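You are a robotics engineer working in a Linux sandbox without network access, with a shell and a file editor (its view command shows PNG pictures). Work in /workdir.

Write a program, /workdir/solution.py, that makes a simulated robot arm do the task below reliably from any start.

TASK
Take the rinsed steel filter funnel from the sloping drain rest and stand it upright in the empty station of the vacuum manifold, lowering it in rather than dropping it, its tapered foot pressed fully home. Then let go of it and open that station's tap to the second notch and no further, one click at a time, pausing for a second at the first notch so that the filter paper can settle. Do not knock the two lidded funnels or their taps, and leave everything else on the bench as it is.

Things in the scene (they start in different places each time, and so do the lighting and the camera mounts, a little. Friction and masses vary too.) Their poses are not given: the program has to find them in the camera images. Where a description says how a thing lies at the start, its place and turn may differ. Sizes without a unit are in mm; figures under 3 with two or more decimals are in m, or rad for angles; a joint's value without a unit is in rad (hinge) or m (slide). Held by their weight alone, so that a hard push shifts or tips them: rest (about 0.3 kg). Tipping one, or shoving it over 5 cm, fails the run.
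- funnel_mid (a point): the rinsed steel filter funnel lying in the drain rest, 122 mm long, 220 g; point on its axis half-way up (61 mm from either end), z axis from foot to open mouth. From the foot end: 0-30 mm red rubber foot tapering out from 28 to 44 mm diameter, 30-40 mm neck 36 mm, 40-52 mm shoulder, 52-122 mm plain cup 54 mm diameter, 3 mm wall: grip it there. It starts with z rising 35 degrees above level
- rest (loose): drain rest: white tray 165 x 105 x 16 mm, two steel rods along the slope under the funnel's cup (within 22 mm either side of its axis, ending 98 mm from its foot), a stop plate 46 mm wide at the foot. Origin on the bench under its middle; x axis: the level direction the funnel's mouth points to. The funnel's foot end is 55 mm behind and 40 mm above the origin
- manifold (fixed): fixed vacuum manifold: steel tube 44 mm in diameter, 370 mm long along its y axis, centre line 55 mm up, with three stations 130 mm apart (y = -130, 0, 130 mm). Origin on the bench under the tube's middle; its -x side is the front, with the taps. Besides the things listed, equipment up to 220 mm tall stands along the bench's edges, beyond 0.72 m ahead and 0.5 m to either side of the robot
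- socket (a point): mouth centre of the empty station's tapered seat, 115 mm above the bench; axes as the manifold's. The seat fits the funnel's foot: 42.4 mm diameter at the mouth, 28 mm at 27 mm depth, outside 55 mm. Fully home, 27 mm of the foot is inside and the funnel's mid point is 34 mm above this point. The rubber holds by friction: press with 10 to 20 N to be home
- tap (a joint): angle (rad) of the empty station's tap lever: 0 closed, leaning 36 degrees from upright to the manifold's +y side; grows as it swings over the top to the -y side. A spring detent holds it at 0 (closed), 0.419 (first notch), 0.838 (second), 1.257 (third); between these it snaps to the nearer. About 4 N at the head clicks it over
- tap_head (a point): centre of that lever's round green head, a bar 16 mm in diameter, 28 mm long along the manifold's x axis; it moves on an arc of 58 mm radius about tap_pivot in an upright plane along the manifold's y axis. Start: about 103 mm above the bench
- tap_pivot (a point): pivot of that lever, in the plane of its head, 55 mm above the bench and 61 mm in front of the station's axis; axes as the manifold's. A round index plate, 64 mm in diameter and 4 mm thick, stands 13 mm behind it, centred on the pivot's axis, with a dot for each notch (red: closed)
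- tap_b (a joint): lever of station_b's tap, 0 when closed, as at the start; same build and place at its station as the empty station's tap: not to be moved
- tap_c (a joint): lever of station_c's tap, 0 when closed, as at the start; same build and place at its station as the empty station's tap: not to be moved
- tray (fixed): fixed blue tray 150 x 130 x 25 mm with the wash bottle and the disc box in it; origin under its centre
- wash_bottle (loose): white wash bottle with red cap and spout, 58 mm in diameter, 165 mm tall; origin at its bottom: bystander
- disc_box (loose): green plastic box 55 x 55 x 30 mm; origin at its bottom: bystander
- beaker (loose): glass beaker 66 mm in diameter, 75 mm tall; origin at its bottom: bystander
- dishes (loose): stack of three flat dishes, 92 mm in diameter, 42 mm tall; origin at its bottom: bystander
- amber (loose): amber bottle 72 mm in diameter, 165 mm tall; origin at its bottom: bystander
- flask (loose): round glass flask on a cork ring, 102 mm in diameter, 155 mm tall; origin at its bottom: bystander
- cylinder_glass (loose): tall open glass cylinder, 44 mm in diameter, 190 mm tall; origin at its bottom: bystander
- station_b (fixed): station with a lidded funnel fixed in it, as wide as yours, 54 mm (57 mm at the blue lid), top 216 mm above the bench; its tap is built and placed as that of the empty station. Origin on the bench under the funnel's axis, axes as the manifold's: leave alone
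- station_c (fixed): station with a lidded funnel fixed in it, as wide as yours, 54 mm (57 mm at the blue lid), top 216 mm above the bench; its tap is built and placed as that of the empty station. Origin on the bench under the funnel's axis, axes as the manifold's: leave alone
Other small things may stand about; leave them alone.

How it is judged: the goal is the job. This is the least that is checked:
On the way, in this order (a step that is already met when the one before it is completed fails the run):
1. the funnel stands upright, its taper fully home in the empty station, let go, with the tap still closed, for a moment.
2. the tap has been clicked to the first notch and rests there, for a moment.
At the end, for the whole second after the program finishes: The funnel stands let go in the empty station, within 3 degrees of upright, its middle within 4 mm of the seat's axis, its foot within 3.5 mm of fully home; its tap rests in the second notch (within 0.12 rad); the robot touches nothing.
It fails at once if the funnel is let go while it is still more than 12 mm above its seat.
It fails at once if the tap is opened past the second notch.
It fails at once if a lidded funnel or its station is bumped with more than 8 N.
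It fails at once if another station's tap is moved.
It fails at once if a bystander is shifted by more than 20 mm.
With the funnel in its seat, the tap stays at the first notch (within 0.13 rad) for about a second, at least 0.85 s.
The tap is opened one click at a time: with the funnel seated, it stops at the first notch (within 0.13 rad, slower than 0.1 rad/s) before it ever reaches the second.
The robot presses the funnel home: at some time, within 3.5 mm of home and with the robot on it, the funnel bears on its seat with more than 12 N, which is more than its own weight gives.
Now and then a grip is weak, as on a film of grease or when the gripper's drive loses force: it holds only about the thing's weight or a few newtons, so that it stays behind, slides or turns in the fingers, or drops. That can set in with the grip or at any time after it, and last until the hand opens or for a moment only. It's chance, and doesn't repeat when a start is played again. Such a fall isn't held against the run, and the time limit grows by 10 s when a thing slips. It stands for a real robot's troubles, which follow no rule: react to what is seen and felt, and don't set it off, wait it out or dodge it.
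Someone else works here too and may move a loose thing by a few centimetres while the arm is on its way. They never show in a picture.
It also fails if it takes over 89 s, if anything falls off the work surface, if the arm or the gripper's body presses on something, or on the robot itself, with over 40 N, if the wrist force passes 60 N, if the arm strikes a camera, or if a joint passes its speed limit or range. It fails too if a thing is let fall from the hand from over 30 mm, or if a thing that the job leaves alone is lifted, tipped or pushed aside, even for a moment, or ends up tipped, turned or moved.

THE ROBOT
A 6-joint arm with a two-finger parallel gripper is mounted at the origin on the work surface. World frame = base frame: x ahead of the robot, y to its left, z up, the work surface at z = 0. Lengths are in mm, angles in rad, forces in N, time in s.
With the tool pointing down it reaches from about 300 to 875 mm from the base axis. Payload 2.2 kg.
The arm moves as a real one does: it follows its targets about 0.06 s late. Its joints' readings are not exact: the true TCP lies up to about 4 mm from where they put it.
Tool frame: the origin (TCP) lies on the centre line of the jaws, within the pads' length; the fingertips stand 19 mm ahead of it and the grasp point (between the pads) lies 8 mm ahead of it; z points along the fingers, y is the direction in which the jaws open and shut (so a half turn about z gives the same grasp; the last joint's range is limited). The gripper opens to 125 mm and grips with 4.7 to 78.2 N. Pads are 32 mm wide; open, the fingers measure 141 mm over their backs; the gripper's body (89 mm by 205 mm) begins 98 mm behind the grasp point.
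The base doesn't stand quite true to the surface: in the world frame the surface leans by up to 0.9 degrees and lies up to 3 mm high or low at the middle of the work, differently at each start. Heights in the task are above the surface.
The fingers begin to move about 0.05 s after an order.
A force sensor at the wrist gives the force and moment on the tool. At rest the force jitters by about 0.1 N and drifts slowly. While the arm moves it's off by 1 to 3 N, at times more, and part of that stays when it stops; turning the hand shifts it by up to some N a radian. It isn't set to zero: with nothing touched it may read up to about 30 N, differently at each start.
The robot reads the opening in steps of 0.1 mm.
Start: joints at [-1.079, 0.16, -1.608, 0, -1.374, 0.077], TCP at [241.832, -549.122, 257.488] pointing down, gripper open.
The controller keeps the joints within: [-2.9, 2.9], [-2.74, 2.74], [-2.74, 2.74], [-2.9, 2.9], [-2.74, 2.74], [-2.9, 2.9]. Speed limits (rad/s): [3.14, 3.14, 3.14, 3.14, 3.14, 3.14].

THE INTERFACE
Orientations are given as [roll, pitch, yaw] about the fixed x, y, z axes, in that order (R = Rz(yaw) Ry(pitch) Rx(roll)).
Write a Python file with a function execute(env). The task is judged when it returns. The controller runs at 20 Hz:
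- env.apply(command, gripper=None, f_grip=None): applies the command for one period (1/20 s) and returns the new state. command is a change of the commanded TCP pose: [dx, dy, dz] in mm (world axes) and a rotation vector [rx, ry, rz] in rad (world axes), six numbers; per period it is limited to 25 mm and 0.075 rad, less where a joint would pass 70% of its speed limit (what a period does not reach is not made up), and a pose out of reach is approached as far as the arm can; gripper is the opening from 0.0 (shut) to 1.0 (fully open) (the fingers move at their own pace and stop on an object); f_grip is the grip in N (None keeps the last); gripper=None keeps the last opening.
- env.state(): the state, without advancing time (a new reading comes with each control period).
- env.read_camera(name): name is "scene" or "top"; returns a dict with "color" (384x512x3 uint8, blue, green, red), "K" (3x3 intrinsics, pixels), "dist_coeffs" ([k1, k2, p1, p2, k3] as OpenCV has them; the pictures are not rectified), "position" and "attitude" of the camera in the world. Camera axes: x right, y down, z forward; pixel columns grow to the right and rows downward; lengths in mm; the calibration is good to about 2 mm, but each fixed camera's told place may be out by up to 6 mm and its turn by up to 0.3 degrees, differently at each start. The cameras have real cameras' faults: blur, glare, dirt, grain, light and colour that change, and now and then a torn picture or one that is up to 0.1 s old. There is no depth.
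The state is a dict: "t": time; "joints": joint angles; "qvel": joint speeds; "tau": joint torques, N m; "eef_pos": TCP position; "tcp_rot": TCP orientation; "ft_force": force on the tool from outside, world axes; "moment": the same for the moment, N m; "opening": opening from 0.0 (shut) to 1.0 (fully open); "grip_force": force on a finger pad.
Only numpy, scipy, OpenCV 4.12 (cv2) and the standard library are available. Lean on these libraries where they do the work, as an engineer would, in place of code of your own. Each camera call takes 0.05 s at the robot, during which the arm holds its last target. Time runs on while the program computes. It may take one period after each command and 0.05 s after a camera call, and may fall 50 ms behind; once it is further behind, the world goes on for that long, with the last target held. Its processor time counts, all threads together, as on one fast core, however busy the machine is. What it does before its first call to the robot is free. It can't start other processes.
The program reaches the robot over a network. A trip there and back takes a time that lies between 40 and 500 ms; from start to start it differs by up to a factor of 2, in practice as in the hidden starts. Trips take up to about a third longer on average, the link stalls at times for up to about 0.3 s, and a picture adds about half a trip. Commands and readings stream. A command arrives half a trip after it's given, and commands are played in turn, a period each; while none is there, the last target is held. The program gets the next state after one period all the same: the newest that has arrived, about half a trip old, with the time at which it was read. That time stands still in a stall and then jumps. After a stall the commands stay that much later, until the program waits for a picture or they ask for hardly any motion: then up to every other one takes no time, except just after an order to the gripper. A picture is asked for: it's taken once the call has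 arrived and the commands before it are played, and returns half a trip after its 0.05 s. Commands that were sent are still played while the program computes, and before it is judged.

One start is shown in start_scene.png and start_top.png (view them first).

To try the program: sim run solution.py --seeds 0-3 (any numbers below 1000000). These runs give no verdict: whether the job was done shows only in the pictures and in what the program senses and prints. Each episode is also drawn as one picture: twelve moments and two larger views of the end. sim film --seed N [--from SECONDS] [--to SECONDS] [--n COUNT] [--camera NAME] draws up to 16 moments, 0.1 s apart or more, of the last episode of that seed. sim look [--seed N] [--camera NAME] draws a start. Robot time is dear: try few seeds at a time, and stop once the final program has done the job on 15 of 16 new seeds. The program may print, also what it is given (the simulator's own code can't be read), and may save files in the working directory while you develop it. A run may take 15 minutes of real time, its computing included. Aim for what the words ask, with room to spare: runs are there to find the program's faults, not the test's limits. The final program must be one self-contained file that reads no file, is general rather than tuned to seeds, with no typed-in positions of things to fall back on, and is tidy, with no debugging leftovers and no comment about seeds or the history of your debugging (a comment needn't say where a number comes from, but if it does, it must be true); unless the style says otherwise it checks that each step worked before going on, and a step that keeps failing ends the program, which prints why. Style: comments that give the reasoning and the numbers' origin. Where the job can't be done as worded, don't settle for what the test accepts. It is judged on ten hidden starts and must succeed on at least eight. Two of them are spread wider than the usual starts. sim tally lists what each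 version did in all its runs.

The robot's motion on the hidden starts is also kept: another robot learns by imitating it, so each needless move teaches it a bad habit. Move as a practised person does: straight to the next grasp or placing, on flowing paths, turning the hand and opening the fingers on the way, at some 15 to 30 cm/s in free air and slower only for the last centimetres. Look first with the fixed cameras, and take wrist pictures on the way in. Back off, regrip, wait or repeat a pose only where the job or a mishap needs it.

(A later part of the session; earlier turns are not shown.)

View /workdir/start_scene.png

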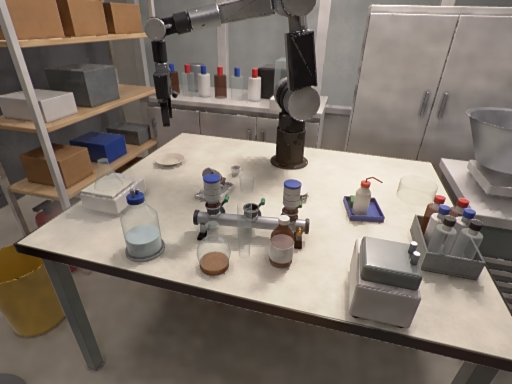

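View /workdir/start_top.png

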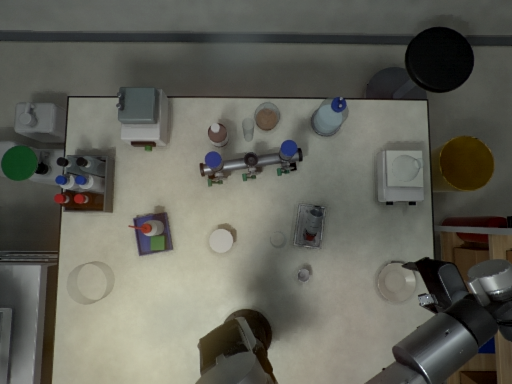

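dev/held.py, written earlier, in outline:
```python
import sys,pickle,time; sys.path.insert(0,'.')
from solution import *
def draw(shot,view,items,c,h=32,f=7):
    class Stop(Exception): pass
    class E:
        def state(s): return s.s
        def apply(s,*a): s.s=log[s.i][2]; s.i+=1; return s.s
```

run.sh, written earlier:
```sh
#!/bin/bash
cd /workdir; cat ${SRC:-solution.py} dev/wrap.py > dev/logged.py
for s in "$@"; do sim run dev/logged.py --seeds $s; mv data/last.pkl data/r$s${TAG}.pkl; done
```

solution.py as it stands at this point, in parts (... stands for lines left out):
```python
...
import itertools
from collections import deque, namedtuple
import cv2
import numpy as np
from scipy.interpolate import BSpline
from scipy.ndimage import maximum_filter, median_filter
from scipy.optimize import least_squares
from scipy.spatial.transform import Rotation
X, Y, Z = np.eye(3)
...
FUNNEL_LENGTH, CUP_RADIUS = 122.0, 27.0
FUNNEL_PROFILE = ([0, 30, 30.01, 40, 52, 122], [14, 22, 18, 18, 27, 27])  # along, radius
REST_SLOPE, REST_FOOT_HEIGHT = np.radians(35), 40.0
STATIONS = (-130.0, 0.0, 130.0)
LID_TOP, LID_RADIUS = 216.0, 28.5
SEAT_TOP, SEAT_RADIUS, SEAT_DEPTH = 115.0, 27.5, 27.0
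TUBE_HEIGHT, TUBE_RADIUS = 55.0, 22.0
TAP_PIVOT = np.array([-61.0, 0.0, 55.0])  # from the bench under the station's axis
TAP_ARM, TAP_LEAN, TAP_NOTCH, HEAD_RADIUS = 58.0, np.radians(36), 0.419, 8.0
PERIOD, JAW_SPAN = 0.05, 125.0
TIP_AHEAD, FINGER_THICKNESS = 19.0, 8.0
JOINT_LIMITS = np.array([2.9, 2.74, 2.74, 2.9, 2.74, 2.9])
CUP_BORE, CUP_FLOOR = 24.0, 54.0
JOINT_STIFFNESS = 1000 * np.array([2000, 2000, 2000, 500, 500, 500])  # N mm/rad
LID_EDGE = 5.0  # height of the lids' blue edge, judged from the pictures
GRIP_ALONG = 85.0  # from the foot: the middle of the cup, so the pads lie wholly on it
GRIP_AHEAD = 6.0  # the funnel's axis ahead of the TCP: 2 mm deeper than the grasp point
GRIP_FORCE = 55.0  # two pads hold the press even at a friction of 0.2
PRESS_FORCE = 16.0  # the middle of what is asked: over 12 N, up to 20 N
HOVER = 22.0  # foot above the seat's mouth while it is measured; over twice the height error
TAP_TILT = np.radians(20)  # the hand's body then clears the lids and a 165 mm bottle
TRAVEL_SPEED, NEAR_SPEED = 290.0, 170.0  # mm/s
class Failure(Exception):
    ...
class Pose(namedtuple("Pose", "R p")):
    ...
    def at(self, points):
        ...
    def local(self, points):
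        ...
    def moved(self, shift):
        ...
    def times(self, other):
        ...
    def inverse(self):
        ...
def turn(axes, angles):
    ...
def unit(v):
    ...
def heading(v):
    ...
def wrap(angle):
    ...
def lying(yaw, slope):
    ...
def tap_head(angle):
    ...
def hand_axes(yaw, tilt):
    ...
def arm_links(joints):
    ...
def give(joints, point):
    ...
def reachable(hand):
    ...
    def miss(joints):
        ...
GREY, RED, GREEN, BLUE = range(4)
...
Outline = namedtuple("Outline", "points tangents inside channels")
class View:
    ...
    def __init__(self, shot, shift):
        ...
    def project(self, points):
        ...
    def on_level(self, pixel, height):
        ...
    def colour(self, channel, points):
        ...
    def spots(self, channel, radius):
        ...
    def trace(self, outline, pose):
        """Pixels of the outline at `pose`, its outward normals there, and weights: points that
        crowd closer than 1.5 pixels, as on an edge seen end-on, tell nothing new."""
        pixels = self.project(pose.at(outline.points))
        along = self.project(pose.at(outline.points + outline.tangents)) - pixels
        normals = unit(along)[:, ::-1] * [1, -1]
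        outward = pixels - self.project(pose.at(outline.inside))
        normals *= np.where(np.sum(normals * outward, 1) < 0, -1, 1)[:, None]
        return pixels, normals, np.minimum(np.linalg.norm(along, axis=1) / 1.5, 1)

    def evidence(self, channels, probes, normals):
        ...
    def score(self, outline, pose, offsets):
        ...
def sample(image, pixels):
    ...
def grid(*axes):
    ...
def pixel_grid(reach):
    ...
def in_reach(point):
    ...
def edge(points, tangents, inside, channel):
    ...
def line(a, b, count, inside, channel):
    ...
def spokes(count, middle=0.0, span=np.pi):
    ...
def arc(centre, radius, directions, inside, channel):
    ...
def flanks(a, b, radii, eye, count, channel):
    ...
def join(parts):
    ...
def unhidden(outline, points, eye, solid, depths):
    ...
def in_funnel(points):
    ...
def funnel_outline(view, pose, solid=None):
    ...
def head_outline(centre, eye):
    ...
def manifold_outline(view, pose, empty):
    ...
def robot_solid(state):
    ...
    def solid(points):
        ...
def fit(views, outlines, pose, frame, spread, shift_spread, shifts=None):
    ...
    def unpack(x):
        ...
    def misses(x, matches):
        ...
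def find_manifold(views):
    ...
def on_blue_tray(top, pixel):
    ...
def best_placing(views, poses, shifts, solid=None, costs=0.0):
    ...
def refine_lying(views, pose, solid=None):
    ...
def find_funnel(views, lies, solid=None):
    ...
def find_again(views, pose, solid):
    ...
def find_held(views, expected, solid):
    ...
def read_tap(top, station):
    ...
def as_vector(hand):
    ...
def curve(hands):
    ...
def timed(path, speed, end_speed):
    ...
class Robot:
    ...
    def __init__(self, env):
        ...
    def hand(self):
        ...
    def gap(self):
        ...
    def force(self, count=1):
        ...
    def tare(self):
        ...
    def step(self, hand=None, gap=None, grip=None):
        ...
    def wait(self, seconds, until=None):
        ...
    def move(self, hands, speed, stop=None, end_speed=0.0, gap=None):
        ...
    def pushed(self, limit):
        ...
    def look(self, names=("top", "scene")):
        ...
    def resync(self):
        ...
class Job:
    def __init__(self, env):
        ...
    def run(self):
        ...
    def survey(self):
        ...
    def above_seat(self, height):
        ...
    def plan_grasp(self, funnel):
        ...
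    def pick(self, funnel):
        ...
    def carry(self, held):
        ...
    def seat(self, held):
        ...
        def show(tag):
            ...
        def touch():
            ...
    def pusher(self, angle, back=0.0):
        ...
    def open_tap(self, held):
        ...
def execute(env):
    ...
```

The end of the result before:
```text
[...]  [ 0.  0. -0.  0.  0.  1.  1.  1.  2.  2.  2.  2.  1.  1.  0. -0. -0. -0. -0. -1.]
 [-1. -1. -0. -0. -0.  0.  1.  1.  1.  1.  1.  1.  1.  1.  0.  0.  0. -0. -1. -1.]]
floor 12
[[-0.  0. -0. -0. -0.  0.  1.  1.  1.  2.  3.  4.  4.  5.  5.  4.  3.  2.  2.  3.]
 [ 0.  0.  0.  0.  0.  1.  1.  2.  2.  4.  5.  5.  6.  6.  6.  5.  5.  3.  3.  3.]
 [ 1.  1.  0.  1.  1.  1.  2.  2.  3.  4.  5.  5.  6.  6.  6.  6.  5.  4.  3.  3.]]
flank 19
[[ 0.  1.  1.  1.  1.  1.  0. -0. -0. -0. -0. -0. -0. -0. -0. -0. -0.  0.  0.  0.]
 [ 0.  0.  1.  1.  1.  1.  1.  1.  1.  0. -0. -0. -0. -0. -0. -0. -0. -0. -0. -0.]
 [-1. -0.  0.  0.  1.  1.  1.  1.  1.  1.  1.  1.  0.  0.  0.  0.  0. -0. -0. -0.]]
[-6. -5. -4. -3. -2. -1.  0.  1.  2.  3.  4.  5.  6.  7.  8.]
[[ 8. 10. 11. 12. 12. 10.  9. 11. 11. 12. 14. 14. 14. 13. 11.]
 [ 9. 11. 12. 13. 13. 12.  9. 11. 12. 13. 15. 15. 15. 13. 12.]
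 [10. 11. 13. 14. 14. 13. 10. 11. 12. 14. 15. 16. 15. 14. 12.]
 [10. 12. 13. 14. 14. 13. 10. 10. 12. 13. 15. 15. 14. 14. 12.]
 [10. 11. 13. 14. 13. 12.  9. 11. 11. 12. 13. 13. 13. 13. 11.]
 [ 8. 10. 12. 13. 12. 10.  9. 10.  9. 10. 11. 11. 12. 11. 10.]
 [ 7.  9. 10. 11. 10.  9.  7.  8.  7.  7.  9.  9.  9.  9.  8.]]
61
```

```bash
cd /workdir; sed -i 's|        return pixels, normals, np.minimum(np.linalg.norm(along, axis=1) / 1.5, 1)|        weights = np.minimum(np.linalg.norm(along, axis=1) / 1.5, 1)\n        return pixels, normals, weights * np.where(outline.channels == RED, 1.6, 1)|' solution.py; python3 dev/h2.py | head -4; dev/run.sh 1 | cut -c1-170
```

```text
manifold [509.3 101.4  -3.4] 130.0 [0.62 0.67] [-1.1  0.5 -1.3  1.5]
[ -2.21 129.14 136.62] [ 0.13  0.26 10.43]
held 27.7 [-4.   4.1  6.8] [-0. -0.] [0.48 0.53] [67, 71] [-0.1 -0.  -0.1 -0. ]
[ -6.17 133.22 143.46]
seed 1: ran (19.31 s, 0.39 s of it while the program computed)
  peaks (forces smoothed over 0.04 s; joint_speed as a share of its limit): {'wrist_N': 43.64, 'joint_speed': 0.3}
  printed:
    manifold [509.3 101.4  -3.4] 130.0 [0.62 0.67] [-1.1  0.5 -1.3  1.5]
    funnel [np.float64(19.7), np.float64(6.1), np.float64(2.7)] [(array([ 323.8, -338.4,   40.1]), np.float64(-24.5), array([0.58, 0.6 ])), (array([554.7, 152.2,  39.9]),
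    again 29.6 29.5 [-4.  0.  0.] [-0.   0.1  0. ] -0.4 [0.51 0.62]
    grip 4.3083 53.932741522712725 [3.2 1.5 0.6]
    held 28.2 [-4.1  4.3  5.1] [-0.2 -0. ] [0.5  0.51] [64, 69] [-0.1 -0.  -0.1 -0. ]
    d 7.67 [-5.6  2.3 53.7] [-5.8  2.6 53.9] [ 0.1 -0.2 -0.1] [-0.  -0.8  0.6] [-0.15  1.24 -0.15]
    d 7.72 [-4.9  2.  51.5] [-5.9  2.6 53.6] [ 0.1 -0.1 -0.1] [-0.  -0.3  0.7] [-0.15  1.27 -0.15]
    d 7.77 [-4.   1.6 48.8] [-5.5  2.8 53.7] [ 0.1 -0.2 -0. ] [-0.3 -0.8  1.4] [-0.17  1.24 -0.15]
    d 7.82 [-3.1  1.3 46.1] [-4.4  3.4 53.3] [ 0.1 -0.3  0. ] [-0.5  0.2  2.5] [-0.11  1.16 -0.12]
    d 7.87 [-2.3  1.  43.3] [-3.2  3.6 51.9] [ 0.1 -0.3  0.1] [-0.4  0.1  1.2] [-0.12  1.2  -0.12]
    d 7.92 [-1.6  0.7 40.6] [-2.1  3.2 49.6] [ 0.  -0.3  0.1] [-0.5 -0.6  1.6] [-0.15  1.18 -0.15]
    d 7.97 [-0.9  0.4 37.8] [-1.3  2.7 46.5] [ 0.  -0.3  0.1] [0.9 0.1 1.3] [-0.14  1.16 -0.14]
    d 8.02 [-0.4  0.2 35. ] [-0.9  2.2 43. ] [-0.  -0.2  0.1] [-0.3  0.4  1.5] [-0.14  1.21 -0.14]
    d 8.07 [ 0.   0.  32.2] [-0.6  1.5 39.5] [-0.  -0.1  0.1] [-0.8  0.7  0.3] [-0.17  1.24 -0.13]
    d 8.12 [ 0.1 -0.  30. ] [-0.1  1.1 36.4] [-0.  -0.   0.1] [ 0.1 -0.1  0.8] [-0.17  1.23 -0.15]
    d 8.17 [ 0.1 -0.  29.2] [ 0.5  0.8 33.6] [-0.  -0.   0.1] [ 0.4 -0.6  0.6] [-0.18  1.19 -0.16]
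    d 8.22 [ 0.1 -0.  27.7] [ 0.7  0.6 30.9] [-0.   0.   0.1] [ 0.6  0.3 -0.2] [-0.16  1.17 -0.16]
    d 8.27 [ 0.1 -0.  26.2] [ 0.3  0.4 28.3] [-0.   0.1  0.1] [-0.2 -0.3 -0.4] [-0.15  1.27 -0.14]
    d 8.32 [ 0.1 -0.  24.7] [-0.   0.4 27. ] [-0.   0.1  0. ] [-0.9 -0.8  0.1] [-0.19  1.32 -0.16]
    d 8.37 [ 0.1 -0.  23.2] [ 0.6  0.7 26.6] [0. 0. 0.] [-0.2 -0.1  1.4] [-0.13  1.19 -0.13]
    d 8.42 [ 0.1 -0.  21.7] [ 1.1  0.8 25.9] [ 0.1 -0.1  0.1] [ 0.4 -0.3  1.8] [-0.14  1.16 -0.15]
    d 8.47 [ 0.1 -0.  20.2] [ 1.1  0.8 24.5] [ 0.  -0.1  0.1] [ 0.3 -0.3  0.7] [-0.14  1.19 -0.14]
    d 8.52 [ 0.1 -0.  18.7] [ 0.9  0.7 22.7] [ 0.  -0.1  0. ] [-0.5 -0.2  0.9] [-0.15  1.22 -0.14]
    d 8.57 [ 0.1 -0.  17.2] [ 0.7  0.6 21. ] [ 0. -0.  0.] [-0.2 -0.2  0.4] [-0.16  1.23 -0.16]
    d 8.62 [ 0.1 -0.  15.7] [ 0.7  0.6 19.4] [ 0. -0.  0.] [0.  0.1 0.3] [-0.14  1.23 -0.13]
    d 8.67 [ 0.1 -0.  14.2] [ 0.7  0.6 17.9] [ 0. -0.  0.] [-0.4  0.   0.6] [-0.15  1.22 -0.14]
    d 8.72 [ 0.1 -0.  12.7] [ 0.7  0.6 16.4] [ 0.  -0.   0.1] [-0.1 -0.3  0.5] [-0.16  1.21 -0.14]
    d 8.77 [ 0.1 -0.  11.2] [ 0.7  0.6 14.9] [ 0.  -0.   0.1] [ 0.4 -0.4  0.8] [-0.14  1.22 -0.14]
    d 8.82 [ 0.  -0.   9.7] [ 0.7  0.6 13.4] [ 0.  -0.   0.1] [-0.  -0.7  0.9] [-0.15  1.22 -0.14]
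    d 8.87 [ 0.  -0.   8.3] [ 0.6  0.5 11.8] [-0.  -0.   0.1] [-1.1 -1.1  1.5] [-0.29  1.34 -0.2 ]
    d 8.92 [ 0.  -0.   6.8] [ 0.3  0.2 10.1] [-0.1  0.   0.1] [-2.3 -1.2  1.6] [-0.42  1.47 -0.27]
    d 8.97 [ 0.  -0.   5.3] [-0.   0.   8.3] [-0.1  0.1  0.1] [-2.7 -2.3  2.4] [-0.57  1.65 -0.32]
    d 9.02 [ 0.  -0.   3.8] [-0.3 -0.3  6.6] [-0.1  0.1  0. ] [-4.1 -3.2  3.3] [-0.76  1.83 -0.41]
    d 9.07 [ 0.  -0.   2.3] [-0.1 -0.5  5.5] [-0.1  0.1 -0. ] [-10.9  -4.   13.8] [-0.64  2.16 -0.38]
    p 9.12 [-0.6 -0.3  1.5] [ 0.3 -0.4  5.4] [-0.1  0.1 -0. ] [-19.2  -5.3  22.7] [-0.66  2.87 -0.31]
    p 9.17 [-1.3 -0.6  0.9] [ 0.8 -0.4  5.4] [-0.1  0.1 -0.1] [-26.1  -6.3  29.6] [-0.67  3.35 -0.33]
    p 9.22 [-1.9 -0.9  0.3] [ 1.1 -0.3  5.4] [-0.1  0.  -0.1] [-29.2  -6.4  34.9] [-0.48  3.48 -0.23]
    p 9.27 [-2.5 -1.2 -0.2] [ 1.2 -0.3  5.4] [-0.1  0.  -0.1] [-28.6  -6.3  34.5] [-0.49  3.36 -0.26]
    p 9.32 [-3.1 -1.5 -0.7] [ 1.1 -0.3  5.4] [-0.1  0.  -0.1] [-29.1  -6.4  34.6] [-0.51  3.36 -0.29]
    p 9.37 [-3.7 -1.8 -1.2] [ 1.1 -0.3  5.4] [-0.1  0.  -0.1] [-27.6  -6.3  34.7] [-0.46  3.1  -0.29]
    p 9.42 [-4.3 -2.1 -1.6] [ 1.1 -0.4  5.4] [-0.1  0.  -0.1] [-26.4  -5.5  34.1] [-0.33  2.86 -0.22]
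    p 9.47 [-4.8 -2.3 -1.9] [ 1.1 -0.4  5.4] [-0.1  0.  -0.1] [-24.6  -5.   33.3] [-0.21  2.59 -0.18]
    p 9.52 [-5.2 -2.5 -2.3] [ 1.  -0.4  5.4] [-0.1  0.  -0.1] [-23.2  -4.5  32.7] [-0.11  2.34 -0.15]
    p 9.57 [-5.6 -2.7 -2.5] [ 1.  -0.4  5.4] [-0.1  0.1 -0.1] [-21.7  -4.2  32. ] [-0.03  2.1  -0.12]
    p 9.62 [-6.  -2.9 -2.8] [ 1.  -0.4  5.4] [-0.1  0.1 -0.1] [-20.4  -3.4  31.4] [ 0.06  1.91 -0.1 ]
    p 9.67 [-6.3 -3.  -3. ] [ 0.9 -0.4  5.4] [-0.1  0.1 -0.1] [-19.1  -3.1  30.6] [ 0.16  1.71 -0.06]
    p 9.72 [-6.6 -3.1 -3.1] [ 0.9 -0.4  5.4] [-0.1  0.1 -0.1] [-17.8  -2.8  30. ] [ 0.22  1.54 -0.02]
    p 9.77 [-6.8 -3.3 -3.3] [ 0.9 -0.4  5.4] [-0.1  0.1 -0.1] [-16.4  -2.4  29.1] [ 0.27  1.37 -0.01]
    p 9.82 [-7.1 -3.3 -3.4] [ 0.8 -0.4  5.4] [-0.1  0.1 -0.1] [-15.4  -1.9  28. ] [0.33 1.23 0.02]
    p 9.87 [-7.3 -3.4 -3.5] [ 0.8 -0.4  5.4] [-0.1  0.1 -0.1] [-14.3  -1.8  27. ] [0.39 1.09 0.03]
    p 9.92 [-7.5 -3.5 -3.6] [ 0.7 -0.4  5.4] [-0.1  0.1 -0.1] [-13.5  -1.5  26.2] [0.43 0.98 0.06]
    p 9.97 [-7.7 -3.6 -3.7] [ 0.7 -0.4  5.4] [-0.1  0.1 -0.1] [-12.6  -1.1  25.4] [0.48 0.86 0.06]
    p 10.02 [-7.9 -3.6 -3.8] [ 0.6 -0.5  5.4] [-0.1  0.1 -0.1] [-11.8  -0.6  24.6] [0.53 0.75 0.08]
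    p 10.07 [-8.1 -3.7 -3.9] [ 0.6 -0.5  5.4] [-0.1  0.1 -0.1] [-11.   -0.4  24.1] [0.58 0.65 0.1 ]
    p 10.12 [-8.2 -3.7 -4. ] [ 0.6 -0.5  5.4] [-0.1  0.1 -0.1] [-10.4  -0.5  23.5] [0.63 0.56 0.11]
    p 10.17 [-8.4 -3.7 -4.1] [ 0.5 -0.5  5.4] [-0.1  0.1 -0.1] [-9.8 -0.1 23.5] [0.66 0.47 0.13]
    p 10.22 [-8.5 -3.7 -4.2] [ 0.5 -0.5  5.3] [-0.1  0.1 -0.1] [-9.  -0.2 22.8] [0.65 0.38 0.12]
    p 10.27 [-8.7 -3.8 -4.2] [ 0.5 -0.5  5.3] [-0.1  0.1 -0.1] [-8.6 -0.2 22.8] [0.64 0.25 0.09]
    p 10.32 [-8.8 -3.8 -4.3] [ 0.5 -0.5  5.3] [-0.1  0.1 -0.1] [-8.2 -0.2 22.7] [0.64 0.19 0.11]
    p 10.37 [-8.9 -3.8 -4.3] [ 0.4 -0.5  5.3] [-0.1  0.1 -0.1] [-7.9 -0.1 22.1] [0.65 0.12 0.1 ]
    p 10.42 [-9.  -3.8 -4.3] [ 0.4 -0.5  5.3] [-0.1  0.1 -0.1] [-7.2  0.1 21.7] [0.66 0.04 0.08]
    p 10.47 [-9.1 -3.8 -4.4] [ 0.4 -0.5  5.3] [-0.1  0.1 -0.1] [-6.7 -0.1 21.3] [ 0.64 -0.03  0.07]
    p 10.52 [-9.1 -3.8 -4.4] [ 0.4 -0.5  5.3] [-0.1  0.1 -0.1] [-6.2 -0.2 21.2] [ 0.65 -0.08  0.07]
    p 10.57 [-9.2 -3.8 -4.4] [ 0.3 -0.5  5.3] [-0.1  0.2 -0.1] [-5.8  0.1 20.5] [ 0.63 -0.14  0.07]
    p 10.62 [-8.7 -3.6 -3.6] [ 0.3 -0.5  5.3] [-0.1  0.2 -0.1] [-5.3  0.3 20.4] [ 0.63 -0.21  0.06]
    p 10.67 [-8.2 -3.4 -2.8] [ 0.3 -0.5  5.3] [-0.1  0.2 -0.1] [-5.1  0.2 20.2] [ 0.63 -0.24  0.07]
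    p 10.72 [-7.7 -3.2 -2. ] [ 0.3 -0.5  5.3] [-0.1  0.2 -0.1] [-4.7  0.1 19.2] [ 0.62 -0.27  0.06]
    p 10.77 [-7.2 -3.1 -1.3] [ 0.2 -0.6  5.3] [-0.1  0.1 -0.1] [-3.3  0.1 17.3] [ 0.59 -0.3   0.03]
    p 10.82 [-6.7 -2.9 -0.6] [ 0.1 -0.6  5.3] [-0.1  0.1 -0.1] [-2.2  0.5 15.4] [ 0.56 -0.32  0.02]
    p 10.87 [-6.2 -2.7  0.1] [ 0.1 -0.6  5.3] [-0.1  0.1 -0.1] [-1.4  0.6 13.7] [ 0.54 -0.33  0.  ]
    p 10.92 [-5.8 -2.6  0.7] [ 0.  -0.6  5.3] [-0.1  0.1 -0.1] [-0.3  0.7 12.3] [ 0.53 -0.36 -0.01]
    p 10.97 [-5.4 -2.4  1.3] [-0.  -0.6  5.4] [-0.1  0.1 -0.1] [ 0.4  0.8 11.2] [ 0.52 -0.37 -0.  ]
    p 11.02 [-5.  -2.3  1.9] [-0.1 -0.6  5.4] [-0.1  0.1 -0.1] [ 1.   0.8 10.1] [ 0.51 -0.37 -0.01]
    p 11.07 [-4.6 -2.1  2.4] [-0.1 -0.6  5.4] [-0.1  0.1 -0.1] [1.4 0.9 9.1] [ 0.49 -0.38 -0.01]
    p 11.12 [-4.2 -2.   2.9] [-0.1 -0.6  5.4] [-0.1  0.1 -0.1] [1.5 0.7 8.5] [ 0.45 -0.31 -0.05]
    p 11.17 [-3.9 -1.9  3.4] [-0.2 -0.6  5.4] [-0.1  0.1 -0.1] [1.9 0.4 7.8] [ 0.41 -0.24 -0.06]
    p 11.22 [-3.6 -1.8  3.8] [-0.2 -0.6  5.4] [-0.1  0.1 -0.1] [1.8 0.7 7.6] [ 0.37 -0.19 -0.07]
    p 11.27 [-3.3 -1.6  4.2] [-0.2 -0.6  5.4] [-0.1  0.1 -0.1] [2.  0.6 6.4] [ 0.34 -0.15 -0.08]
    p 11.32 [-3.  -1.5  4.6] [-0.2 -0.7  5.4] [-0.1  0.1 -0.1] [2.4 0.7 6.1] [ 0.35 -0.17 -0.07]
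    p 11.37 [-2.7 -1.4  5. ] [-0.3 -0.7  5.4] [-0.1  0.1 -0.1] [3.1 0.9 5.2] [ 0.37 -0.23 -0.07]
    p 11.42 [-2.4 -1.3  5.3] [-0.4 -0.7  5.5] [-0.1  0.1 -0.1] [4.1 1.3 3.8] [ 0.44 -0.36 -0.05]
    p 11.47 [-2.1 -1.2  5.7] [-0.4 -0.7  5.5] [-0.1  0.1 -0.1] [5.4 1.7 2.3] [ 0.5  -0.45  0.01]
    13.37 [-65.1  59.5 109.4] [-0.1 -0.2  0.1] 0.5
    13.42 [-64.7  59.7 109.8] [ 0.  -0.1  0.4] 0.5
    13.47 [-65.   59.6 109.5] [-0.3 -0.1  0.2] 0.5
    13.52 [-65.1  58.8 109.5] [-0.7  0.5 -0.5] 0.5
    13.57 [-64.4  57.4 110.4] [-0.  -0.4  0.4] 0.5
    13.62 [-64.1  55.8 111.2] [-0.1 -0.2  0.2] 0.5
    13.67 [-64.5  53.8 111.3] [ 0.4 -0.3 -0.1] 0.5
    13.72 [-64.9  51.9 111.6] [-1.  -0.5 -0.6] 0.5
    13.77 [-64.8  50.1 112.2] [ 0.3 -0.3  0. ] 0.5
    13.82 [-64.7  48.4 112.7] [ 0.4 -0.7 -0.4] 0.5
    13.87 [-65.   46.6 113. ] [ 0.2 -0.2 -0.3] 0.5
    13.92 [-65.2  45.  113.3] [-0.8  0.3  0.2] 0.5
    13.97 [-65.1  44.1 114. ] [-2.1  3.8  2. ] 0.4
    14.02 [-65.1  43.2 114.6] [-3.8  6.6  4.5] 0.4
    14.07 [-65.1  42.3 115.3] [-5.4  9.   7.1] 0.4
    14.12 [-65.   41.3 116.1] [-6.4 10.7  8.3] 0.4
    14.17 [-65.   40.2 116.8] [-7.6 12.3 11. ] 0.4
    14.22 [-65.   39.1 117.6] [-9.6 13.4 12.4] 0.4
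    14.27 [-64.9  37.7 118.5] [-9.5 13.8 10.5] 0.4
    14.32 [-64.   35.1 119.2] [-2.7  6.1  6.3] 0.4
    14.37 [-64.2  32.6 119. ] [ 0.4 -1.7  1.3] 0.5
    14.42 [-65.6  31.8 117.8] [-1.4 -0.2 -1.6] 0.5
    14.47 [-65.4  31.7 118.2] [-0.7  0.3 -0.7] 0.5
    14.52 [-64.5  32.  119. ] [0.4 0.5 1. ] 0.5
    14.57 [-65.1  31.8 118.4] [-0.7 -0.1 -0.2] 0.5
    14.62 [-65.6  31.7 117.9] [-0.8 -0.3 -0.9] 0.5
    14.67 [-65.   31.8 118.5] [ 0.3 -0.2  0.4] 0.5
    14.72 [-64.8  31.8 118.6] [ 0.1 -0.3  0.6] 0.5
    14.77 [-65.4  31.6 118.1] [-0.3 -0.2 -0.5] 0.5
    14.82 [-65.4  31.6 118. ] [-0.5 -0.6 -0.5] 0.5
    14.87 [-65.   31.7 118.3] [-0.1 -0.2  0.3] 0.5
    14.92 [-65.2  31.7 118.2] [-0.2  0.   0. ] 0.5
    14.97 [-65.4  31.6 117.9] [-0.5 -0.3 -0.4] 0.5
    15.02 [-65.2  31.7 118.1] [-0.4 -0.7  0.2] 0.5
    15.07 [-65.1  31.7 118.2] [-0.1 -0.1  0.4] 0.5
    15.12 [-65.3  31.6 118. ] [-0.6 -0.2 -0.2] 0.5
    15.17 [-65.3  31.6 118. ] [-0.6 -0.3 -0.1] 0.5
    15.22 [-65.2  31.7 118.1] [-0.4 -0.1 -0.1] 0.5
    15.27 [-65.2  31.6 118.1] [-0.3 -0.1  0.1] 0.5
    15.32 [-65.3  31.6 118. ] [-0.2 -0.1 -0.3] 0.5
    15.37 [-65.2  31.6 118. ] [-0.3 -0.3  0.1] 0.5
    15.42 [-65.1  30.9 118.1] [0.1 0.2 0.6] 0.5
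    15.47 [-65.2  29.2 118.1] [-0.3 -0.5 -0. ] 0.5
    15.52 [-65.2  27.5 118.1] [-0.3  0.2 -0.2] 0.5
    15.57 [-64.9  25.7 118.5] [-0.4 -0.1 -0.2] 0.5
    15.62 [-64.7  23.9 118.9] [-0.3 -0.2  0.2] 0.5
    15.67 [-64.6  22.5 119.1] [-1.2  2.2  1.1] 0.5
    15.72 [-64.6  21.1 119.5] [-2.1  3.8  3.6] 0.4
    15.77 [-64.5  19.6 119.8] [-2.4  5.5  4.2] 0.4
    15.82 [-64.4  18.  120.1] [-2.8  5.5  4.8] 0.4
    15.87 [-64.3  16.3 120.3] [-3.   5.   5.2] 0.4
    15.92 [-64.2  14.4 120.4] [-1.3  4.5  4.3] 0.4
    15.97 [-64.2  12.1 120.3] [-0.3  2.   2.9] 0.5
    16.02 [-64.7   9.6 119.8] [ 0.1 -0.7  0.4] 0.5
    16.07 [-65.6   7.6 119.1] [-1.2 -1.2 -1.1] 0.5
    16.12 [-65.5   6.9 119.1] [-0.7 -1.  -0.5] 0.5
    16.17 [-65.1   7.1 119.5] [0.3 0.1 0.6] 0.5
    16.22 [-65.4   7.1 119.3] [-0.5 -0.5 -0. ] 0.5
    16.27 [-65.7   7.1 119. ] [-0.6 -0.1 -0.4] 0.5
    16.32 [-65.4   7.2 119.3] [0.1 0.2 0.2] 0.5
    16.37 [-65.2   7.2 119.4] [-0.  -0.4  0.3] 0.5
    16.42 [-65.5   7.1 119.2] [-0.3 -0.1 -0.3] 0.5
    16.47 [-65.6   7.1 119.1] [-0.3 -0.3 -0.4] 0.5
    16.52 [-65.3   7.2 119.4] [-0.4 -0.3  0. ] 0.5
    16.57 [-65.4   7.2 119.3] [-0.4 -0.3  0. ] 0.5
    16.62 [-65.6   7.3 119.1] [-0.1 -0.1 -0.1] 0.5
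    16.67 [-65.5   7.4 119.2] [-0.3 -0.4 -0.1] 0.5
    16.72 [-65.4   7.5 119.3] [-0.1 -0.   0.3] 0.5
    16.77 [-65.5   7.6 119.2] [-0.4 -0.4  0.1] 0.5
    16.82 [-65.6   7.7 119.1] [-0.7 -0.2  0.1] 0.5
    16.87 [-65.4   7.7 119.3] [-0.  -0.4 -0.1] 0.5
    16.92 [-65.3   7.8 119.4] [-0.1 -0.4  0.1] 0.5
    16.97 [-65.2   7.8 119.6] [-0.2 -0.5  0.3] 0.5
    tap [-2.7 -2.9  1.4 -3. ]
seed 1 drawn, picture: /workdir/pics/film_19_1.png
1 run
```

```bash
cd /workdir; cat > dev/stiff.py <<'E'
import sys; sys.path.insert(0,'dev'); sys.path.insert(0,'.')
from held import *
log,shots=pickle.load(open('data/r1.pkl','rb'))
def jac(q):
    P=arm_links(q)[2];J=[]
    for i in range(6):
        d=np.zeros(6);d[i]=1e-6;Q=arm_links(q+d)[2]
        J.append(np.r_[(Q.p-P.p)/1e3,Rotation.from_matrix(Q.R@P.R.T).as_rotvec()]/1e-6)
    return np.array(J).T
g=lambda a,b,k:np.mean([s[k] for _,_,s in log if a<s['t']<b],0)
F=g(14.1,14.3,'ft_force')-g(13.6,13.9,'ft_force');M=g(14.1,14.3,'moment')-g(13.6,13.9,'moment');R=turn('xyz',[s for _,_,s in log if s['t']>14.2][0]['tcp_rot'])
print(F@R,M@R,'L from Mx',-(M@R)[0]/(F@R)[1],'My',(M@R)[1]/(F@R)[0])
s=shots[5][2];T=s['eef_pos'].copy();R=turn('xyz',s['tcp_rot']);F0=g(8.4,8.8,'ft_force');M0=g(8.4,8.8,'moment');tg=[]
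for c,_,x in log:
    if s['t']<x['t']<11.5:
        T=T+c[:3];R=Rotation.from_rotvec(c[3:]).as_matrix()@R;tg.append((T,R))
        if x['t']>8.8:
            t,r=tg[-3];P=arm_links(x['joints'])[2];J=jac(x['joints']);F=x['ft_force']-F0;M=x['moment']-M0+np.cross(-0.22*P.R[:,2],F)
            print(round(x['t'],2),1000*np.linalg.solve(J,np.r_[(P.p-t)/1e3,Rotation.from_matrix(P.R@r.T).as_rotvec()]),J.T@np.r_[F,M],M)
print(give(x['joints'],P.p-[0,0,75])*[[1],[1],[1],[1e3],[1e3],[1e3]])
E
python3 dev/stiff.py
```

View /workdir/pics/film_19_1.png

```text
[ -4.16 -12.97 -12.83] [ 3.17 -1.11  0.13] L from Mx 0.24445369688002355 My 0.26675135120608273
8.82 [ 0.62  1.31  1.95  0.16 -0.14 -0.45] [-0.18 -0.06  0.03 -0.05 -0.03 -0.01] [0.08 0.03 0.07]
8.87 [ 0.6   1.31  1.97 -0.04 -0.65 -0.6 ] [-0.34 -0.16 -0.15 -0.11 -0.29 -0.01] [0.01 0.03 0.03]
8.92 [ 0.5   1.29  1.86 -0.31 -1.53 -0.65] [-0.36 -0.07 -0.63 -0.11 -0.6  -0.02] [-0.1  -0.04 -0.05]
8.97 [ 0.5   1.28  1.68 -0.4  -2.42 -0.72] [-0.78 -0.17 -0.65 -0.26 -0.88 -0.04] [-0.08  0.15  0.02]
9.02 [ 0.28  1.25  1.55 -0.62 -3.23 -0.88] [-1.13 -0.31 -0.9  -0.37 -1.28 -0.05] [-0.13  0.19  0.  ]
9.07 [-0.01  0.92  1.94 -0.98 -3.81 -0.13] [-0.9  -4.28  2.77 -0.59 -1.46  0.02] [-0.1   0.56 -0.02]
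9.12 [ 0.18 -0.15  3.91 -1.22 -6.48  0.03] [-0.73 -7.22  4.52 -0.67 -2.39  0.02] [-0.08  0.85  0.02]
9.17 [ 0.22 -1.22  5.77 -1.42 -8.63  0.7 ] [-0.62 -9.6   5.85 -0.69 -3.08  0.09] [-0.07  0.94 -0.03]
9.22 [ 0.26 -0.58  6.48 -2.31 -6.33  1.7 ] [ -0.35 -11.69   7.89  -0.74  -3.03   0.12] [0.03 1.16 0.01]
9.27 [ 0.28 -0.65  6.86 -2.52 -4.61  1.99] [ -0.36 -11.63   7.97  -0.77  -2.88   0.12] [ 0.    1.09 -0.01]
9.32 [ 0.34 -0.58  7.25 -2.7  -2.88  2.04] [ -0.39 -11.66   7.83  -0.76  -2.96   0.14] [-0.    1.01 -0.04]
9.37 [ 0.41 -0.5   7.46 -2.88 -1.13  2.12] [ -0.48 -11.93   8.63  -0.87  -2.51   0.14] [ 0.03  1.04 -0.02]
9.42 [ 0.44 -0.32  7.81 -2.99  0.36  2.15] [ -0.18 -11.93   9.03  -0.84  -2.09   0.13] [ 0.02  0.95 -0.02]
9.47 [ 0.5  -0.18  8.13 -3.13  1.93  2.18] [ -0.07 -11.91   9.51  -0.84  -1.63   0.14] [ 0.07  0.91 -0.01]
9.52 [ 0.55  0.    8.41 -3.21  3.33  2.22] [  0.05 -11.89   9.9   -0.84  -1.22   0.14] [ 0.1   0.84 -0.  ]
9.57 [ 0.6   0.18  8.68 -3.32  4.64  2.25] [  0.08 -11.87  10.29  -0.88  -0.84   0.14] [0.13 0.79 0.02]
9.62 [ 0.63  0.37  8.91 -3.42  5.82  2.27] [  0.31 -11.79  10.59  -0.84  -0.49   0.15] [ 0.1   0.75 -0.02]
9.67 [ 0.65  0.55  9.11 -3.5   6.92  2.29] [  0.39 -11.69  10.8   -0.82  -0.17   0.15] [0.16 0.68 0.  ]
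9.72 [ 0.67  0.74  9.27 -3.57  7.89  2.31] [  0.43 -11.63  11.1   -0.86   0.14   0.14] [0.18 0.67 0.04]
9.77 [ 0.68  0.85  9.35 -3.66  8.81  2.32] [  0.51 -11.4   11.22  -0.85   0.42   0.14] [0.18 0.65 0.03]
9.82 [ 0.66  0.92  9.41 -3.73  9.63  2.34] [  0.63 -11.12  11.13  -0.8    0.63   0.14] [0.18 0.57 0.03]
9.87 [ 0.66  1.01  9.43 -3.79 10.34  2.36] [  0.61 -10.84  11.01  -0.78   0.83   0.14] [0.24 0.49 0.05]
9.92 [ 0.65  1.1   9.46 -3.84 10.98  2.37] [  0.69 -10.63  10.92  -0.76   0.98   0.13] [0.25 0.42 0.06]
9.97 [ 0.63  1.17  9.47 -3.93 11.6   2.39] [  0.78 -10.42  10.94  -0.73   1.17   0.14] [0.24 0.38 0.04]
10.02 [ 0.62  1.24  9.5  -4.   12.15  2.39] [  0.93 -10.24  10.93  -0.69   1.36   0.14] [0.22 0.32 0.02]
10.07 [ 0.59  1.3   9.55 -4.09 12.69  2.4 ] [  0.97 -10.12  10.98  -0.67   1.52   0.15] [0.25 0.29 0.03]
10.12 [ 0.57  1.37  9.59 -4.18 13.18  2.41] [ 0.92 -9.98 10.93 -0.65  1.64  0.16] [0.32 0.24 0.06]
10.17 [ 0.53  1.42  9.63 -4.3  13.61  2.4 ] [  1.03 -10.06  11.25  -0.67   1.82   0.15] [0.28 0.26 0.04]
10.22 [ 0.47  1.46  9.66 -4.36 14.06  2.36] [ 0.95 -9.87 11.18 -0.7   1.94  0.14] [0.3  0.22 0.06]
10.27 [ 0.41  1.45  9.62 -4.43 14.56  2.33] [ 0.88 -9.98 11.44 -0.76  2.09  0.15] [0.3  0.18 0.04]
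10.32 [ 0.35  1.48  9.62 -4.5  14.94  2.29] [ 0.84 -9.99 11.56 -0.81  2.19  0.13] [0.31 0.18 0.08]
10.37 [ 0.29  1.51  9.62 -4.56 15.25  2.25] [ 0.86 -9.82 11.39 -0.79  2.25  0.13] [0.3  0.09 0.06]
10.42 [ 0.24  1.56  9.62 -4.6  15.55  2.21] [ 0.89 -9.73 11.49 -0.79  2.38  0.14] [0.28 0.1  0.02]
10.47 [ 0.19  1.6   9.6  -4.63 15.84  2.18] [ 0.76 -9.62 11.41 -0.83  2.43  0.14] [0.31 0.05 0.05]
10.52 [ 0.14  1.63  9.6  -4.68 16.11  2.14] [ 0.69 -9.63 11.57 -0.86  2.53  0.13] [0.33 0.08 0.07]
10.57 [ 0.09  1.67  9.59 -4.72 16.35  2.11] [ 0.74 -9.4  11.37 -0.85  2.58  0.12] [0.29 0.01 0.05]
10.62 [ 0.04  1.7   9.58 -4.75 16.58  2.08] [ 0.77 -9.41 11.57 -0.88  2.71  0.12] [0.26 0.03 0.03]
10.67 [ 0.01  1.74  9.58 -4.77 16.78  2.05] [ 0.74 -9.37 11.52 -0.89  2.73  0.11] [ 0.27 -0.    0.05]
10.72 [-0.05  2.11  8.89 -4.54 16.35  2.03] [ 0.67 -8.96 11.04 -0.86  2.71  0.11] [ 0.3  -0.09  0.06]
10.77 [-0.09  2.27  8.04 -4.29 15.89  2.  ] [ 0.54 -8.22 10.41 -0.83  2.73  0.11] [ 0.31 -0.09  0.06]
10.82 [-0.14  2.41  7.2  -4.02 15.42  1.97] [ 0.61 -7.48  9.71 -0.76  2.71  0.1 ] [ 0.24 -0.14  0.02]
10.87 [-0.17  2.53  6.39 -3.75 14.95  1.95] [ 0.55 -6.79  8.95 -0.7   2.67  0.11] [ 0.26 -0.22  0.02]
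10.92 [-0.21  2.65  5.67 -3.5  14.45  1.9 ] [ 0.5  -6.25  8.53 -0.66  2.71  0.11] [ 0.26 -0.21  0.02]
10.97 [-0.25  2.76  5.   -3.28 13.93  1.86] [ 0.49 -5.82  8.13 -0.64  2.71  0.09] [ 0.26 -0.23  0.03]
11.02 [-0.28  2.87  4.39 -3.08 13.43  1.82] [ 0.47 -5.36  7.64 -0.59  2.68  0.09] [ 0.26 -0.26  0.03]
11.07 [-0.3   2.98  3.82 -2.87 12.9   1.76] [ 0.44 -4.97  7.22 -0.56  2.64  0.09] [ 0.26 -0.3   0.03]
11.12 [-0.35  3.08  3.23 -2.7  12.55  1.72] [ 0.32 -4.65  6.8  -0.54  2.51  0.1 ] [ 0.26 -0.29  0.02]
11.17 [-0.38  3.17  2.7  -2.52 12.12  1.67] [ 0.19 -4.29  6.39 -0.53  2.4   0.09] [ 0.28 -0.24  0.05]
11.22 [-0.41  3.25  2.21 -2.37 11.71  1.62] [ 0.29 -4.14  6.19 -0.51  2.32  0.09] [ 0.2  -0.24 -0.  ]
11.27 [-0.43  3.32  1.78 -2.21 11.25  1.57] [ 0.24 -3.64  5.52 -0.46  2.2   0.08] [ 0.22 -0.31  0.01]
11.32 [-0.44  3.36  1.37 -2.04 10.77  1.52] [ 0.26 -3.53  5.5  -0.45  2.24  0.07] [ 0.21 -0.29  0.01]
11.37 [-0.43  3.37  0.98 -1.89 10.21  1.48] [ 0.26 -3.24  5.28 -0.42  2.32  0.08] [ 0.22 -0.33  0.01]
11.42 [-0.4   3.35  0.79 -1.69  9.28  1.36] [ 0.38 -2.79  4.92 -0.34  2.48  0.08] [ 0.24 -0.46  0.01]
11.47 [-0.38  3.39  0.65 -1.47  8.31  1.18] [ 0.47 -2.31  4.65 -0.28  2.65  0.06] [ 0.28 -0.47  0.05]
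[[ 0.39  0.06  0.36]
 [ 0.07  0.4   0.09]
 [ 0.37  0.11  0.48]
 [ 0.15  0.87  0.22]
 [-1.17 -0.29 -1.13]
 [ 0.16  0.3   0.14]]
```

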